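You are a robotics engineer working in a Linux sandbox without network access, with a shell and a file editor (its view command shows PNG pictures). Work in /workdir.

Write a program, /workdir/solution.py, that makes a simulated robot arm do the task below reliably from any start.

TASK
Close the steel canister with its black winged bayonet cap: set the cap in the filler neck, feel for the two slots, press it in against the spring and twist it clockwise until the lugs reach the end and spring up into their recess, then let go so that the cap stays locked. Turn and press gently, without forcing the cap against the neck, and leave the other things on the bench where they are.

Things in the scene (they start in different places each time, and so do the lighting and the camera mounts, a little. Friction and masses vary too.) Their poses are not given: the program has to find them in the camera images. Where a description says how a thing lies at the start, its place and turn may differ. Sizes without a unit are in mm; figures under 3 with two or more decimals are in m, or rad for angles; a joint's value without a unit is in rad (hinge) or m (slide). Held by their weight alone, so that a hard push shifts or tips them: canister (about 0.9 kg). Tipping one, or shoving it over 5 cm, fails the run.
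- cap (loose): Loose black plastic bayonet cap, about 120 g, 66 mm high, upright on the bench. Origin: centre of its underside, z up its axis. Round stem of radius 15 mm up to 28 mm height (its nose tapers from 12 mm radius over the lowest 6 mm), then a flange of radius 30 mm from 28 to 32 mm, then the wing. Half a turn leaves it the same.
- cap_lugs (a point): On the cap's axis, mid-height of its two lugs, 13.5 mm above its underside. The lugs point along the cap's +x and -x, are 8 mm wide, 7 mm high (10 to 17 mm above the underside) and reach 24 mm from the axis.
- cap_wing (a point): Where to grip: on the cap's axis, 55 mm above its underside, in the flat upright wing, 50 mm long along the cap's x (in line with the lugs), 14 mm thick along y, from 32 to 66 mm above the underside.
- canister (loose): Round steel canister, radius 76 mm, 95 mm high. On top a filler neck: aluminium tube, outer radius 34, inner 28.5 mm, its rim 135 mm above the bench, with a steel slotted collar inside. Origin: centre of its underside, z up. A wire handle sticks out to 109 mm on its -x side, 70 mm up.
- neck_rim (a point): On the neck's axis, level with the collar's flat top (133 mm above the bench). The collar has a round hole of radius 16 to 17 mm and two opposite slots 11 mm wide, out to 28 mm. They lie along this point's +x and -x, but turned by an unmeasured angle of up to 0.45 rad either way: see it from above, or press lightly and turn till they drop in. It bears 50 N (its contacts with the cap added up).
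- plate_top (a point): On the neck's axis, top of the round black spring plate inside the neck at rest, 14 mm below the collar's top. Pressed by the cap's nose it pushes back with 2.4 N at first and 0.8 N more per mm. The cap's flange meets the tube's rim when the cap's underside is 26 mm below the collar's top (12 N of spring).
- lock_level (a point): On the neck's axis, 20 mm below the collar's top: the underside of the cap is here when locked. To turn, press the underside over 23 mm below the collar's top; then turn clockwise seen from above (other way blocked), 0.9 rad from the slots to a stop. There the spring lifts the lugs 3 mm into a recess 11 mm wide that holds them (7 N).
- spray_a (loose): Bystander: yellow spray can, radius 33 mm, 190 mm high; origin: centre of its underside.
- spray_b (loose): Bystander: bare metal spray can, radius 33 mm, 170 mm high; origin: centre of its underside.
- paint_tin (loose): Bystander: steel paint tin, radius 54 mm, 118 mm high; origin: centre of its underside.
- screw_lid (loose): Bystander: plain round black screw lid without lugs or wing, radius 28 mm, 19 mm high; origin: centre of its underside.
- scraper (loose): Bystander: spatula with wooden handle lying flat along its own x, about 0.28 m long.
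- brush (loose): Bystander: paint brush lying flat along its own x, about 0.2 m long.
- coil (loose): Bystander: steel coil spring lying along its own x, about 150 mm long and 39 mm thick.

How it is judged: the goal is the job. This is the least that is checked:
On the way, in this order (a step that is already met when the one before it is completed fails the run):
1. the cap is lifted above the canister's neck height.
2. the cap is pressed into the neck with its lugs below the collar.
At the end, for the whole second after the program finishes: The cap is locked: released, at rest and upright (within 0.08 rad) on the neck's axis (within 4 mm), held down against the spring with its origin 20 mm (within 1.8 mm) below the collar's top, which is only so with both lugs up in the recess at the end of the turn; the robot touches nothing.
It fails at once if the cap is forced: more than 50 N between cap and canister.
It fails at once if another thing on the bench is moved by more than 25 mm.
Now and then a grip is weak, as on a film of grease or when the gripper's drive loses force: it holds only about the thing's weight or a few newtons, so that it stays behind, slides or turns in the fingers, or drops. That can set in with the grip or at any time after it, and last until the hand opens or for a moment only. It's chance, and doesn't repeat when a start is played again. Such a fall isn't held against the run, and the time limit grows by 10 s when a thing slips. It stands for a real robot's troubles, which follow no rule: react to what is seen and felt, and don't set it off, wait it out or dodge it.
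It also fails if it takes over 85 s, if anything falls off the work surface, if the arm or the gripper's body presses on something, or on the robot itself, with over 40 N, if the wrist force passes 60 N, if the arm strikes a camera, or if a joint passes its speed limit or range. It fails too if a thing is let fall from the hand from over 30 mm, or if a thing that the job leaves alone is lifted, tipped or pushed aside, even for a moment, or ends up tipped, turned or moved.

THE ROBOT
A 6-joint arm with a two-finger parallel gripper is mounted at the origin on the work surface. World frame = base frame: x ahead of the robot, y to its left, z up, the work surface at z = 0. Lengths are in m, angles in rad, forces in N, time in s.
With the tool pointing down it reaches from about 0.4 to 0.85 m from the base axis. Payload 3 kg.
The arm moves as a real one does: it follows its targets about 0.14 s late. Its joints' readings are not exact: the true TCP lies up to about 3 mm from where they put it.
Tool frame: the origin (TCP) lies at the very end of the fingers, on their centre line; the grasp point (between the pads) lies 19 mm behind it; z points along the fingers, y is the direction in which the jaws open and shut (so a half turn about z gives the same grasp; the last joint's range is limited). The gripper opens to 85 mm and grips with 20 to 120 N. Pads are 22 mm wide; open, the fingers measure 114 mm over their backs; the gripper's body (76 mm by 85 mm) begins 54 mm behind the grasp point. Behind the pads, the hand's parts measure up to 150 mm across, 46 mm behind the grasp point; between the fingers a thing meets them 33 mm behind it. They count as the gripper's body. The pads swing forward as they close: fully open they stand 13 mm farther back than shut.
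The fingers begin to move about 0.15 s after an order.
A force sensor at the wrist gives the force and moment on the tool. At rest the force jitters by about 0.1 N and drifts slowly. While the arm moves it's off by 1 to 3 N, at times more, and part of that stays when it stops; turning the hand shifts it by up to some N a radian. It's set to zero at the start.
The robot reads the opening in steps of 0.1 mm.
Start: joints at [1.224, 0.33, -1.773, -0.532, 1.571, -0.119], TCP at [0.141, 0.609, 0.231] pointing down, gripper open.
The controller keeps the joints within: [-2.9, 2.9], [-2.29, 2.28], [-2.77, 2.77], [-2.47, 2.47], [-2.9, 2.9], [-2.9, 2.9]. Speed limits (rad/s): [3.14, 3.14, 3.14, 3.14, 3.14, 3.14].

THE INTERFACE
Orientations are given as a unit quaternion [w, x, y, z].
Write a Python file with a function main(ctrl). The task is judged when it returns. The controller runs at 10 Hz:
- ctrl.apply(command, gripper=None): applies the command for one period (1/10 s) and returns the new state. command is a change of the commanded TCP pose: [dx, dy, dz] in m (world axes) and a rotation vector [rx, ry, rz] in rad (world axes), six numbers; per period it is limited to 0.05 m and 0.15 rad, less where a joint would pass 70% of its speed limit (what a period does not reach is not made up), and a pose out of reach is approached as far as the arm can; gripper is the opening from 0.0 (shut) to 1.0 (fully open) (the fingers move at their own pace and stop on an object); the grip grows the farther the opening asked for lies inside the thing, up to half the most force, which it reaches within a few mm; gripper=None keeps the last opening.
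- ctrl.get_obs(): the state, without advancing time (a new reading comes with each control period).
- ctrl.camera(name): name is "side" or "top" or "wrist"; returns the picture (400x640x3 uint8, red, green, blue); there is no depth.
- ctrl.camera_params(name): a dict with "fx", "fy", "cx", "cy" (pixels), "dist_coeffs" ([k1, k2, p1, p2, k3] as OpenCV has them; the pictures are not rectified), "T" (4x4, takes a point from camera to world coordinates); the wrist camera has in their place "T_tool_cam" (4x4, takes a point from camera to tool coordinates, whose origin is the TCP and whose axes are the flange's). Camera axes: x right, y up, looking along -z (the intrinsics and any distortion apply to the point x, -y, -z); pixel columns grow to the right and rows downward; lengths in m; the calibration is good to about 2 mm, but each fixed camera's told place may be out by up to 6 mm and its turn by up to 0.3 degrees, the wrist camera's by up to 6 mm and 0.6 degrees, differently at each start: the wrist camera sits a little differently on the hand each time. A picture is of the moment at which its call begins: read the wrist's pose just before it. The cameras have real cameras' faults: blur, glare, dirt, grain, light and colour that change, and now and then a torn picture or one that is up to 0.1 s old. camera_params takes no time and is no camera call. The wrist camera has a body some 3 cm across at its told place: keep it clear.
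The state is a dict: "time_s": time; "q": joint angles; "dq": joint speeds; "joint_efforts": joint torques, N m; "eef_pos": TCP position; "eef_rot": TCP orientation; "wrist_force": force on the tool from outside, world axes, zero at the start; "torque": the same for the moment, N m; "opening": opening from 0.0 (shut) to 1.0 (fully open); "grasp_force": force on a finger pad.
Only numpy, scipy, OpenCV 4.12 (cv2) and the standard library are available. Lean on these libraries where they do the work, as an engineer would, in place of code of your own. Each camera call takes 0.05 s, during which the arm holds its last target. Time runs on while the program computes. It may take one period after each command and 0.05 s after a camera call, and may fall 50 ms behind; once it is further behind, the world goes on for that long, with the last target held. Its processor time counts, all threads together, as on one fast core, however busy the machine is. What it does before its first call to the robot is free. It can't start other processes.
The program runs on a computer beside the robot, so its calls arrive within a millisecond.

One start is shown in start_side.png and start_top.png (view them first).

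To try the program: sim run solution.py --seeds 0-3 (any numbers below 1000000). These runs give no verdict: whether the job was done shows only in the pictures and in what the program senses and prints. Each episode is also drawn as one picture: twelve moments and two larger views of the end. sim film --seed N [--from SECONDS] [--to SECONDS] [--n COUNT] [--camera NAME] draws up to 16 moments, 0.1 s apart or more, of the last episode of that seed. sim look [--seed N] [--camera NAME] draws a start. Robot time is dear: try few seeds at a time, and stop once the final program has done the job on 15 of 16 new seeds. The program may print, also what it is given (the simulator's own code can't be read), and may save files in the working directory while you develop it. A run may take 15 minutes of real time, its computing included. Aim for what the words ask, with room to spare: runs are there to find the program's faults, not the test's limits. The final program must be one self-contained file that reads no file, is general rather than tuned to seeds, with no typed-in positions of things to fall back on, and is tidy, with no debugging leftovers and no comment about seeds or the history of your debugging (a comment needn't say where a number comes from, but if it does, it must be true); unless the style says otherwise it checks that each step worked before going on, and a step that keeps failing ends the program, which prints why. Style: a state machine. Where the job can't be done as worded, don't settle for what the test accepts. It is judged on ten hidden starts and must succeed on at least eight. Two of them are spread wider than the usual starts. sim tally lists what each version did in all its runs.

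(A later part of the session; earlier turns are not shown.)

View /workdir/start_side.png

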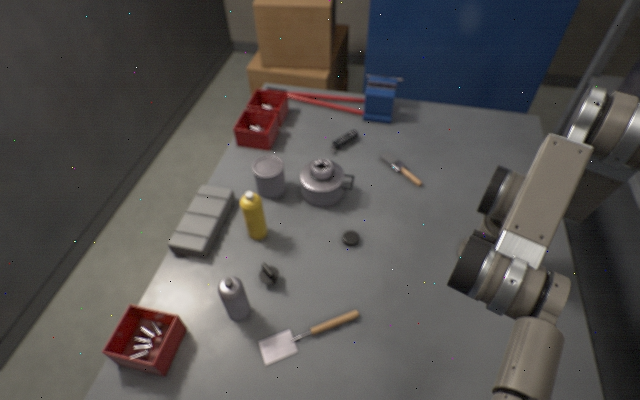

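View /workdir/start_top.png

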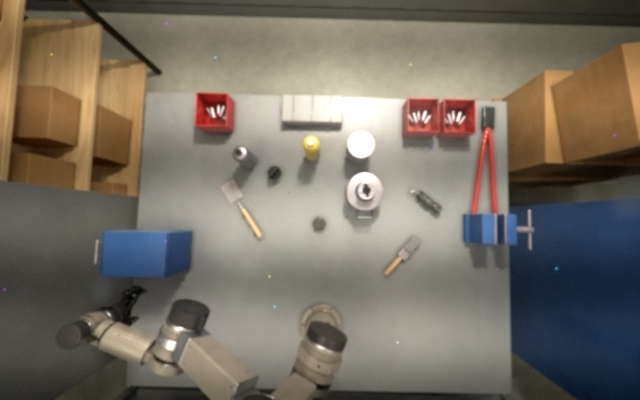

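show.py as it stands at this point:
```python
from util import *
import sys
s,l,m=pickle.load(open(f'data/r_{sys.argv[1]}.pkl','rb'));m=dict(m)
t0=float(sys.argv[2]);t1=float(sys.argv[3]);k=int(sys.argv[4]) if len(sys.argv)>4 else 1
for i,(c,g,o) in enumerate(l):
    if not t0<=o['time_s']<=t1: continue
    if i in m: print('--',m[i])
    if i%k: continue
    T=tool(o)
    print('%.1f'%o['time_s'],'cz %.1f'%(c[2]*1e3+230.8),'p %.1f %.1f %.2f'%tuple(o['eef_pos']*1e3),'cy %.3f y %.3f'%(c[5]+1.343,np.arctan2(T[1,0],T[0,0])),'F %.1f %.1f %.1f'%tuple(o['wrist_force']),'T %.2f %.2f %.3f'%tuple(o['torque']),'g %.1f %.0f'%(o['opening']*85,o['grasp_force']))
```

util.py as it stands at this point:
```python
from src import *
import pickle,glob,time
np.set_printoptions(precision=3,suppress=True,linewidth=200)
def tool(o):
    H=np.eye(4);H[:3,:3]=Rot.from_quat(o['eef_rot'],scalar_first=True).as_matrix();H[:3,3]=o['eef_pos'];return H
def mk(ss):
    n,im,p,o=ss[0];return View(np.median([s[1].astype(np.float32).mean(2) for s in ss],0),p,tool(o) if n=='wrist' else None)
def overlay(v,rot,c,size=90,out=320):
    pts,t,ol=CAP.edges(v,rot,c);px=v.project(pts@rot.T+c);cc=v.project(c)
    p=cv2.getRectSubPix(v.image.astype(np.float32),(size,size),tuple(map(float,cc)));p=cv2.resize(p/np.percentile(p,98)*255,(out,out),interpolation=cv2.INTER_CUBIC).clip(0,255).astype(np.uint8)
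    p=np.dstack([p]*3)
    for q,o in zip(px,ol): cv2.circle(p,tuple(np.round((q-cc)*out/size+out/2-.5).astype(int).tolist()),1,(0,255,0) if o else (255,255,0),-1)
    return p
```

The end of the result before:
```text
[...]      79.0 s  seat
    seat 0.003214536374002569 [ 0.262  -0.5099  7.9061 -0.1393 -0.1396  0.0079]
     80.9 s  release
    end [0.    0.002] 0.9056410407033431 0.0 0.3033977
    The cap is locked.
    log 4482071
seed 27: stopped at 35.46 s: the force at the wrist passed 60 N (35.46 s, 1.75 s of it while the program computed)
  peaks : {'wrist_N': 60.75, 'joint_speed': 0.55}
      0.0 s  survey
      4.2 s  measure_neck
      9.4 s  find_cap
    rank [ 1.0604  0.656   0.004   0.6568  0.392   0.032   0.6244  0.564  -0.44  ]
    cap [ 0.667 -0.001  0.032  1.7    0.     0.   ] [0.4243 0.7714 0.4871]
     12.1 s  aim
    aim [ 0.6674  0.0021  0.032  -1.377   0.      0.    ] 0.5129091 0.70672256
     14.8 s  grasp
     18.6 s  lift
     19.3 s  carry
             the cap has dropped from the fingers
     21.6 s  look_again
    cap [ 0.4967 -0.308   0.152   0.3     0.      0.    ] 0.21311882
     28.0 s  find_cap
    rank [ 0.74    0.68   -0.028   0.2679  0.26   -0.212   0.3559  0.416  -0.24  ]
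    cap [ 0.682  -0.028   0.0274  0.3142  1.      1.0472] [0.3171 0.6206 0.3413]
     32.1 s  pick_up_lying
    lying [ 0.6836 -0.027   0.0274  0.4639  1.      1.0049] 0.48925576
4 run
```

```bash
cd /workdir; python3 show.py 4336932 69.5 79 2; sim film --seed 27 --from 34 --to 35.5 --n 4 --camera wrist;sim film --seed 27 --from 34 --to 35.5 --n 4 --camera side; python3 -c "
import cv2,glob,os,numpy as np
f=sorted(glob.glob('pics/part_*_27.png'),key=os.path.getmtime)[-2:];cv2.imwrite('m.png',np.vstack([cv2.imread(x) for x in f]))"
```

View /workdir/m.png

```text
69.5 cz 177.4 p 454.5 -251.5 178.96 cy 0.075 y 0.075 F 0.2 0.6 -1.3 T 0.01 0.00 -0.013 g 12.9 58
69.7 cz 175.8 p 454.6 -251.4 177.37 cy 0.075 y 0.075 F 0.3 0.6 -1.4 T 0.00 0.00 -0.010 g 12.9 58
69.9 cz 174.2 p 454.6 -251.4 175.76 cy 0.075 y 0.075 F 0.4 0.9 -1.4 T 0.00 0.00 -0.023 g 12.9 58
70.1 cz 172.6 p 454.6 -251.5 174.21 cy 0.075 y 0.075 F 0.4 1.0 -1.4 T 0.01 0.01 -0.034 g 12.9 58
70.3 cz 171.0 p 454.6 -251.4 172.57 cy 0.075 y 0.075 F 0.2 0.7 -1.5 T 0.00 -0.00 -0.021 g 12.9 58
70.5 cz 169.4 p 454.6 -251.4 170.97 cy 0.075 y 0.075 F 0.0 0.4 -1.3 T -0.00 -0.01 -0.005 g 12.9 58
70.7 cz 167.8 p 454.6 -251.4 169.37 cy 0.075 y 0.075 F -0.1 0.5 -0.9 T -0.01 0.02 -0.028 g 12.9 58
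70.9 cz 166.2 p 454.6 -251.5 167.85 cy 0.075 y 0.075 F -4.0 2.6 3.1 T 0.45 0.87 -0.008 g 12.9 59
71.1 cz 164.6 p 454.7 -251.5 166.34 cy 0.075 y 0.075 F -3.7 1.2 3.4 T 0.12 0.86 -0.012 g 12.9 59
71.3 cz 163.0 p 454.7 -251.5 164.68 cy 0.075 y 0.075 F -3.6 0.4 3.6 T 0.01 0.85 -0.025 g 12.9 59
71.5 cz 162.2 p 454.4 -251.3 162.79 cy 0.075 y 0.075 F -2.8 -0.7 -0.9 T -0.25 0.65 -0.021 g 12.9 59
-- press
71.7 cz 161.4 p 454.5 -251.4 162.39 cy 0.075 y 0.075 F -2.7 0.3 -0.3 T -0.02 0.68 -0.013 g 12.9 59
71.9 cz 159.8 p 454.5 -251.4 161.24 cy 0.075 y 0.075 F -2.8 1.1 -0.4 T 0.09 0.70 -0.005 g 12.9 59
72.1 cz 158.2 p 454.6 -251.4 159.74 cy 0.075 y 0.075 F -2.8 0.8 -0.6 T 0.07 0.68 -0.008 g 12.9 59
72.3 cz 156.6 p 454.6 -251.5 158.16 cy 0.075 y 0.075 F -3.0 0.9 -0.5 T 0.05 0.67 -0.005 g 12.9 59
72.5 cz 155.0 p 454.6 -251.5 156.59 cy 0.075 y 0.075 F -3.0 0.6 -0.4 T 0.03 0.67 -0.010 g 12.9 59
72.7 cz 153.4 p 454.7 -251.5 155.17 cy 0.075 y 0.075 F -2.9 2.0 2.2 T 0.29 0.75 -0.010 g 12.9 59
72.9 cz 151.8 p 454.7 -251.5 153.54 cy 0.075 y 0.075 F -3.6 1.8 3.6 T 0.30 0.80 -0.024 g 12.9 59
73.1 cz 150.2 p 454.7 -251.5 151.95 cy 0.075 y 0.075 F -3.6 1.7 5.1 T 0.31 0.83 -0.023 g 12.9 59
73.3 cz 148.6 p 454.8 -251.6 150.40 cy 0.075 y 0.075 F -4.3 2.4 6.4 T 0.42 1.02 -0.026 g 12.9 60
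73.5 cz 147.0 p 454.9 -251.6 148.95 cy 0.075 y 0.075 F -3.9 2.9 7.5 T 0.51 0.95 -0.009 g 12.9 60
73.7 cz 146.4 p 454.9 -251.7 147.81 cy 0.075 y 0.075 F -4.0 2.8 8.3 T 0.55 0.96 0.001 g 13.0 60
73.9 cz 145.8 p 454.9 -251.7 147.22 cy 0.075 y 0.075 F -4.2 2.8 8.9 T 0.60 0.98 -0.009 g 13.0 60
74.1 cz 145.2 p 455.0 -251.7 146.64 cy 0.075 y 0.075 F -4.3 3.2 9.5 T 0.65 0.99 -0.010 g 13.0 60
-- turn
74.3 cz 145.2 p 455.0 -251.7 146.30 cy 0.045 y 0.063 F -3.9 2.5 9.0 T 0.41 0.92 0.054 g 13.0 60
74.5 cz 145.2 p 455.0 -251.7 146.26 cy 0.015 y 0.035 F -3.9 1.5 8.4 T 0.27 0.90 0.058 g 13.0 60
74.7 cz 145.2 p 455.0 -251.7 146.25 cy -0.015 y 0.006 F -3.8 1.6 8.4 T 0.20 0.95 0.047 g 13.0 60
74.9 cz 145.2 p 455.0 -251.7 146.26 cy -0.045 y -0.024 F -4.2 1.3 8.3 T 0.19 0.97 0.044 g 13.0 60
75.1 cz 145.2 p 455.0 -251.7 146.26 cy -0.120 y -0.060 F -3.8 1.9 8.6 T 0.21 0.94 0.058 g 13.0 60
75.3 cz 145.2 p 455.0 -251.8 146.31 cy -0.240 y -0.160 F -2.7 1.6 8.4 T 0.30 0.71 0.034 g 13.0 60
75.5 cz 145.2 p 455.0 -251.8 146.33 cy -0.360 y -0.278 F -3.1 1.2 8.5 T 0.22 0.77 0.063 g 13.0 60
75.7 cz 145.2 p 455.0 -251.9 146.30 cy -0.480 y -0.398 F -4.0 1.2 8.4 T 0.23 0.91 0.045 g 13.0 60
75.9 cz 145.2 p 455.0 -251.8 146.32 cy -0.600 y -0.518 F -2.5 0.8 7.9 T 0.21 0.76 0.058 g 13.0 60
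76.1 cz 144.9 p 455.0 -251.8 146.34 cy -0.720 y -0.638 F -0.6 2.0 8.1 T 0.32 0.23 0.033 g 13.0 60
76.3 cz 144.6 p 455.1 -252.0 146.47 cy -0.795 y -0.753 F -4.1 1.4 9.7 T 0.31 1.08 0.045 g 13.0 60
76.5 cz 144.6 p 455.2 -252.1 145.99 cy -0.825 y -0.803 F -4.0 2.7 9.3 T 0.47 0.96 0.065 g 13.0 60
76.7 cz 144.6 p 455.1 -252.1 145.93 cy -0.855 y -0.835 F -3.8 2.2 8.9 T 0.44 0.96 0.059 g 13.0 60
76.9 cz 144.6 p 455.2 -252.1 145.93 cy -0.885 y -0.865 F -2.2 -0.3 9.0 T -0.08 0.62 0.177 g 13.0 60
77.1 cz 144.6 p 455.2 -252.1 145.94 cy -0.835 y -0.857 F -0.9 1.0 8.3 T 0.11 0.37 -0.082 g 13.0 60
-- seat
77.3 cz 145.4 p 455.2 -252.0 145.91 cy -0.835 y -0.843 F -0.8 1.6 8.2 T 0.21 0.34 -0.101 g 13.0 60
77.5 cz 147.0 p 455.2 -252.1 145.92 cy -0.835 y -0.842 F -0.8 1.5 8.3 T 0.22 0.34 -0.085 g 13.0 60
77.7 cz 148.6 p 455.1 -252.0 145.81 cy -0.835 y -0.842 F 1.9 0.1 8.1 T -0.10 -0.20 -0.091 g 13.0 60
77.9 cz 150.2 p 454.5 -251.5 146.65 cy -0.835 y -0.842 F 4.9 -2.5 8.0 T -0.67 -0.93 -0.060 g 13.0 60
78.1 cz 150.9 p 453.8 -251.0 146.69 cy -0.835 y -0.842 F 4.9 -2.5 8.1 T -0.70 -0.95 -0.044 g 13.0 60
78.3 cz 151.6 p 453.4 -250.8 146.58 cy -0.835 y -0.842 F 2.4 -1.2 7.7 T -0.41 -0.42 -0.039 g 13.0 60
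78.5 cz 152.3 p 453.5 -250.8 146.87 cy -0.835 y -0.842 F 0.8 -0.1 6.9 T -0.16 -0.10 -0.029 g 13.0 60
78.7 cz 152.7 p 453.6 -250.8 147.36 cy -0.835 y -0.842 F 0.1 0.2 6.5 T -0.09 0.02 -0.031 g 13.0 60
-- release
78.9 cz 152.7 p 453.6 -250.8 147.49 cy -0.835 y -0.842 F 0.1 0.3 6.3 T -0.09 0.00 -0.028 g 13.0 60
picture: /workdir/pics/part_4_27.png
picture: /workdir/pics/part_5_27.png
```

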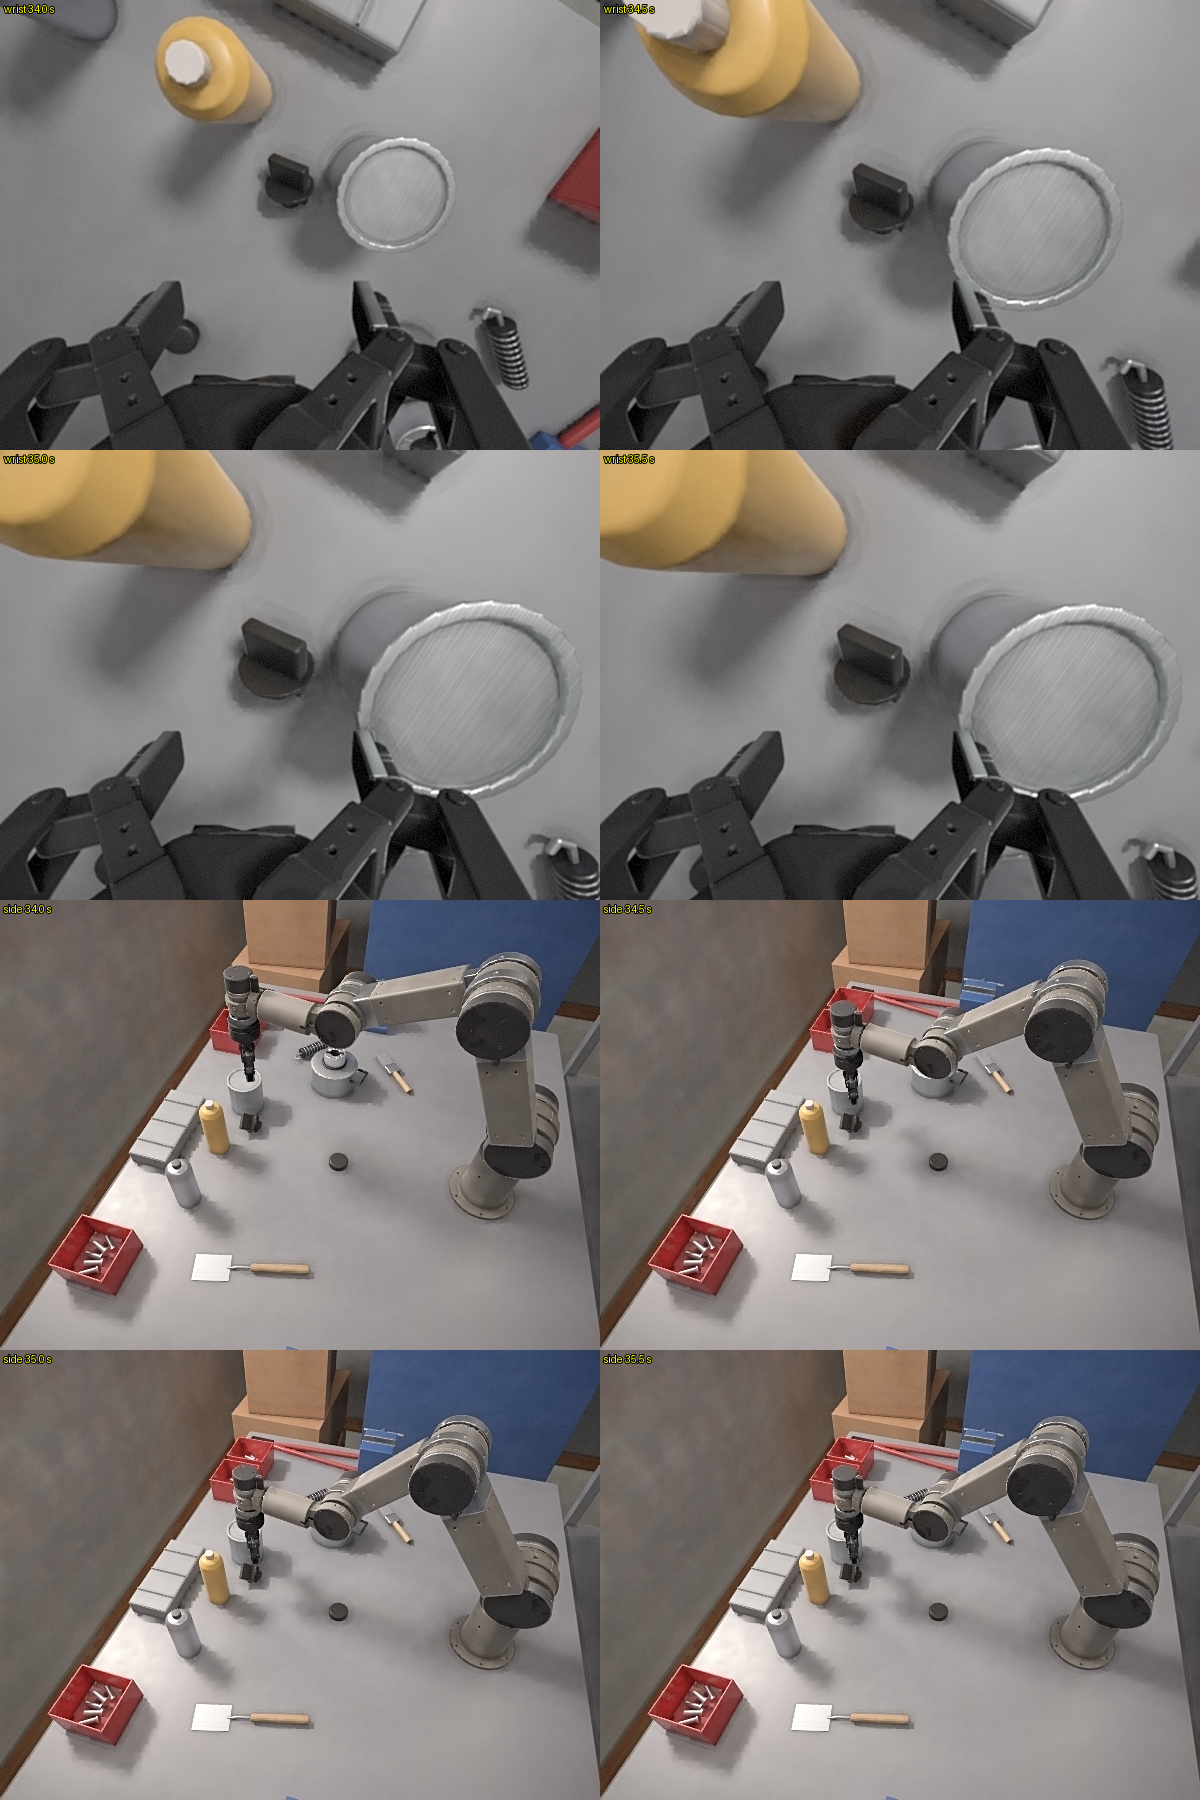

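```bash
cd /workdir; grep -A60 'seed 24: ran' o.txt | grep -e hold -e 'pre '; cat > t9.py <<'E'
from util import *
import src
src.print=lambda *a:None
def tin_map(views,places):
    out=ring(1,32);tot=np.zeros(len(places));n=tot*0
    for v in views:
        pts=np.c_[places,np.full(len(places),.118)]
        px=v.project(pts[:,None]+.054*out);nr=unit(px-px.mean(1,keepdims=True));sl=v.sample(v.slope,px)
        ac=(sl*nr).sum(-1);al=sl[...,0]*nr[...,1]-sl[...,1]*nr[...,0]
        sh=v.shows(pts);tot+=sh*(abs(ac)-abs(al)).mean(1);n+=sh
    return tot/(n+1)
def can_map(views,places):
    places=np.c_[places,np.zeros(len(places))]
    total, seen = np.zeros(len(places)), np.zeros(len(places))
    for view in views:
        side = 33 * MM * unit(np.cross(places - view.eye, UP))
        st, shown = [], view.shows(places + 0.06 * UP)
        for foot in (places - side, places + side):
            pixels = view.project(foot[:, None] + np.outer(np.linspace(0.01, 0.12, 8), UP))
            along = unit(pixels[:, -1] - pixels[:, 0])[:,None]
            sl = view.sample(view.slope, pixels)
            st.append((abs(sl[...,1]*along[...,0]-sl[...,0]*along[...,1])-abs((sl*along).sum(-1))).mean(1))
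        total += shown * np.minimum(*st)
        seen += shown
    return total/(seen+1)
P=grid(np.arange(.35,.86,.004),np.arange(-.25,.42,.004))
def peaks(s,n=3):
    o=[]
    for i in range(n):
        b=s.argmax();o+=[*P[b],s[b]];s[np.linalg.norm(P-P[b],axis=1)<.06]=-1
    return np.round(o,2)
for f in sorted(glob.glob('data/r_*')):
    s,l,m=pickle.load(open(f,'rb'))
    V=[mk(s[3*i:3*i+3]) for i in range(9)]
    neck=dark_spots(V[:4],COLLAR_Z,.012,.02,.03,1)[0]
    c=[fit_neck(v,neck)[0] for v in V[4:7]]
    A=np.vstack([np.hstack([np.eye(3)[:,:2],-v.tool[:3,:3]]) for v in V[4:7]]);x=np.linalg.lstsq(A,np.concatenate([k-RIM_Z*UP for k in c]))[0]
    for v in V[2:]: v.shift(x[2:])
    W=V[:4]+V[7:9]
    print(f[7:14],V[8].tool[:2,3].round(2),peaks(tin_map(W,P),2),peaks(can_map(W,P),4))
    if '4336932' in f:
        for i in range(0,len(s),3):
            if .14<s[i][3]['opening']<.17 and s[i][0]=='wrist':
                v=mk(s[i:i+3]);v.shift(x[2:]);e,r,sc=fit_held_cap(v);print('   ',s[i][3]['time_s'],(e+r)*1e3,(e+r*(.0045-e[2])/r[2])*1e3,sc)
E
python3 t9.py
```

```text
    pre [ 0.0002 -0.0003  0.0043]
    hold [-0.0054  0.001   0.0043] -10.1 0.48 59
    hold [-0.0054  0.0008  0.0043] -0.1 0.56 59
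    pre [-0.0002  0.0004  0.0046]
    hold [ 0.0001 -0.0041  0.0046] 0.7 0.71 59
    hold [-0.005  -0.0012  0.0046] -9.2 0.55 59
    hold [-0.005  -0.0012  0.0141] 9.6 0.67 58
4084740 [0.63 0.03] [ 0.78 -0.16  0.34  0.45 -0.04  0.25] [ 0.72  0.29  0.38  0.77  0.05  0.33  0.36 -0.01  0.14  0.69 -0.16  0.13]
4116777 [0.59 0.26] [ 0.77 -0.17  0.28  0.43 -0.1   0.27] [ 0.77  0.1   0.23  0.35  0.16  0.22  0.7   0.25  0.18  0.41 -0.07  0.14]
4127338 [0.54 0.18] [ 0.6  -0.12  0.26  0.74 -0.15  0.24] [ 0.59 -0.13  0.25  0.69  0.31  0.21  0.53  0.17  0.17  0.78  0.1   0.16]
4186393 [0.49 0.21] [ 0.78 -0.14  0.28  0.43 -0.12  0.23] [0.67 0.3  0.22 0.74 0.03 0.19 0.8  0.06 0.13 0.79 0.38 0.12]
4190964 [0.41 0.19] [ 0.78 -0.16  0.48  0.51 -0.16  0.24] [ 0.71  0.24  0.29  0.74  0.04  0.23  0.42  0.18  0.2   0.78 -0.02  0.18]
4192326 [0.52 0.33] [ 0.76 -0.12  0.38  0.85 -0.03  0.15] [0.68 0.31 0.3  0.35 0.03 0.19 0.57 0.37 0.15 0.77 0.04 0.13]
4216310 [0.4  0.16] [ 0.79 -0.16  0.38  0.52 -0.16  0.26] [ 0.72  0.35  0.38  0.77  0.03  0.37  0.4   0.15  0.21  0.84 -0.1   0.19]
4220437 [0.66 0.17] [ 0.79 -0.16  0.3   0.51 -0.09  0.22] [ 0.75  0.3   0.39  0.48 -0.08  0.16  0.73  0.01  0.16  0.85 -0.1   0.15]
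4225875 [0.54 0.16] [ 0.65 -0.08  0.3   0.81 -0.16  0.23] [ 0.73  0.32  0.33  0.78  0.03  0.28  0.4   0.02  0.24  0.64 -0.09  0.21]
4231071 [0.6  0.22] [ 0.78 -0.15  0.33  0.5  -0.21  0.25] [ 0.73  0.29  0.4   0.38  0.01  0.23  0.49 -0.21  0.16  0.78  0.07  0.16]
4291837 [0.64 0.2 ] [ 0.57 -0.1   0.28  0.73 -0.12  0.27] [ 0.67  0.35  0.38  0.37  0.    0.22  0.55 -0.11  0.21  0.76  0.07  0.19]
4312657 [0.42 0.13] [ 0.79 -0.14  0.39  0.55 -0.12  0.25] [ 0.7   0.31  0.23  0.77 -0.01  0.23  0.54 -0.13  0.2   0.41  0.05  0.15]
4323324 [0.52 0.3 ] [ 0.72 -0.15  0.26  0.58 -0.05  0.25] [ 0.41  0.05  0.23  0.74  0.03  0.21  0.56 -0.05  0.16  0.81  0.35  0.14]
4336932 [0.62 0.19] [ 0.77 -0.16  0.35  0.43 -0.23  0.22] [ 0.66  0.34  0.51  0.36  0.07  0.3   0.37 -0.23  0.21  0.75  0.05  0.2 ]
    18.6417 [-3.084  1.672  0.13 ] [-5.498  0.97   4.5  ] 0.47825706005096436
    19.3917 [-3.99   1.247  1.684] [-5.546  0.791  4.5  ] 0.5593948364257812
    63.35 [-13.603  -9.222  31.214] [ 0.154 -4.043  4.5  ] 0.7090154886245728
    64.1 [-7.204 -1.947  8.682] [-4.911 -1.215  4.5  ] 0.5455672740936279
    66.65 [-1.15   0.1    6.756] [0.014 0.47  4.5  ] 0.6712794303894043
4344243 [0.6  0.22] [ 0.73 -0.09  0.43  0.49 -0.21  0.27] [ 0.73  0.31  0.24  0.38  0.05  0.24  0.41 -0.22  0.22  0.75  0.03  0.2 ]
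4361368 [0.62 0.1 ] [ 0.73 -0.11  0.34  0.45 -0.16  0.26] [ 0.71  0.33  0.49  0.77  0.07  0.24  0.37 -0.15  0.19  0.63  0.1   0.16]
4428325 [0.64 0.29] [ 0.77 -0.13  0.47  0.52 -0.11  0.29] [ 0.74  0.03  0.34  0.74  0.27  0.31  0.41 -0.03  0.19  0.79  0.22  0.17]
4435174 [0.6  0.14] [ 0.71 -0.14  0.31  0.49 -0.11  0.26] [ 0.68  0.35  0.41  0.78  0.01  0.27  0.39 -0.12  0.19  0.82 -0.05  0.19]
4436306 [0.47 0.08] [ 0.76 -0.13  0.36  0.51 -0.05  0.29] [ 0.51 -0.05  0.22  0.69  0.29  0.21  0.35  0.04  0.2   0.78  0.05  0.19]
4440517 [0.45 0.07] [ 0.75 -0.18  0.32  0.58 -0.12  0.3 ] [ 0.67  0.27  0.3   0.78  0.01  0.28  0.81 -0.04  0.2   0.75  0.33  0.16]
4452506 [0.64 0.24] [ 0.54 -0.02  0.34  0.75 -0.16  0.34] [0.73 0.3  0.24 0.73 0.09 0.2  0.65 0.23 0.19 0.35 0.04 0.18]
4459651 [0.61 0.2 ] [ 0.8  -0.13  0.38  0.65 -0.17  0.31] [ 0.71  0.31  0.42  0.41  0.06  0.19  0.79 -0.22  0.17  0.78  0.03  0.16]
4482071 [0.51 0.1 ] [ 0.59 -0.11  0.25  0.75 -0.17  0.21] [ 0.74  0.3   0.25  0.75  0.08  0.22  0.83 -0.11  0.19  0.81  0.23  0.17]
4484845 [0.42 0.13] [ 0.79 -0.13  0.24  0.52 -0.25  0.2 ] [ 0.78  0.06  0.46  0.72  0.31  0.28  0.38 -0.02  0.2   0.43  0.03  0.15]
4487976 [0.54 0.22] [ 0.73 -0.09  0.32  0.5  -0.09  0.26] [ 0.78  0.06  0.36  0.35  0.01  0.26  0.82 -0.02  0.16  0.43  0.41  0.14]
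4496899 [0.53 0.1 ] [ 0.79 -0.14  0.31  0.6  -0.21  0.25] [ 0.73  0.33  0.26  0.77  0.04  0.24  0.37  0.02  0.24  0.61 -0.21  0.21]
```

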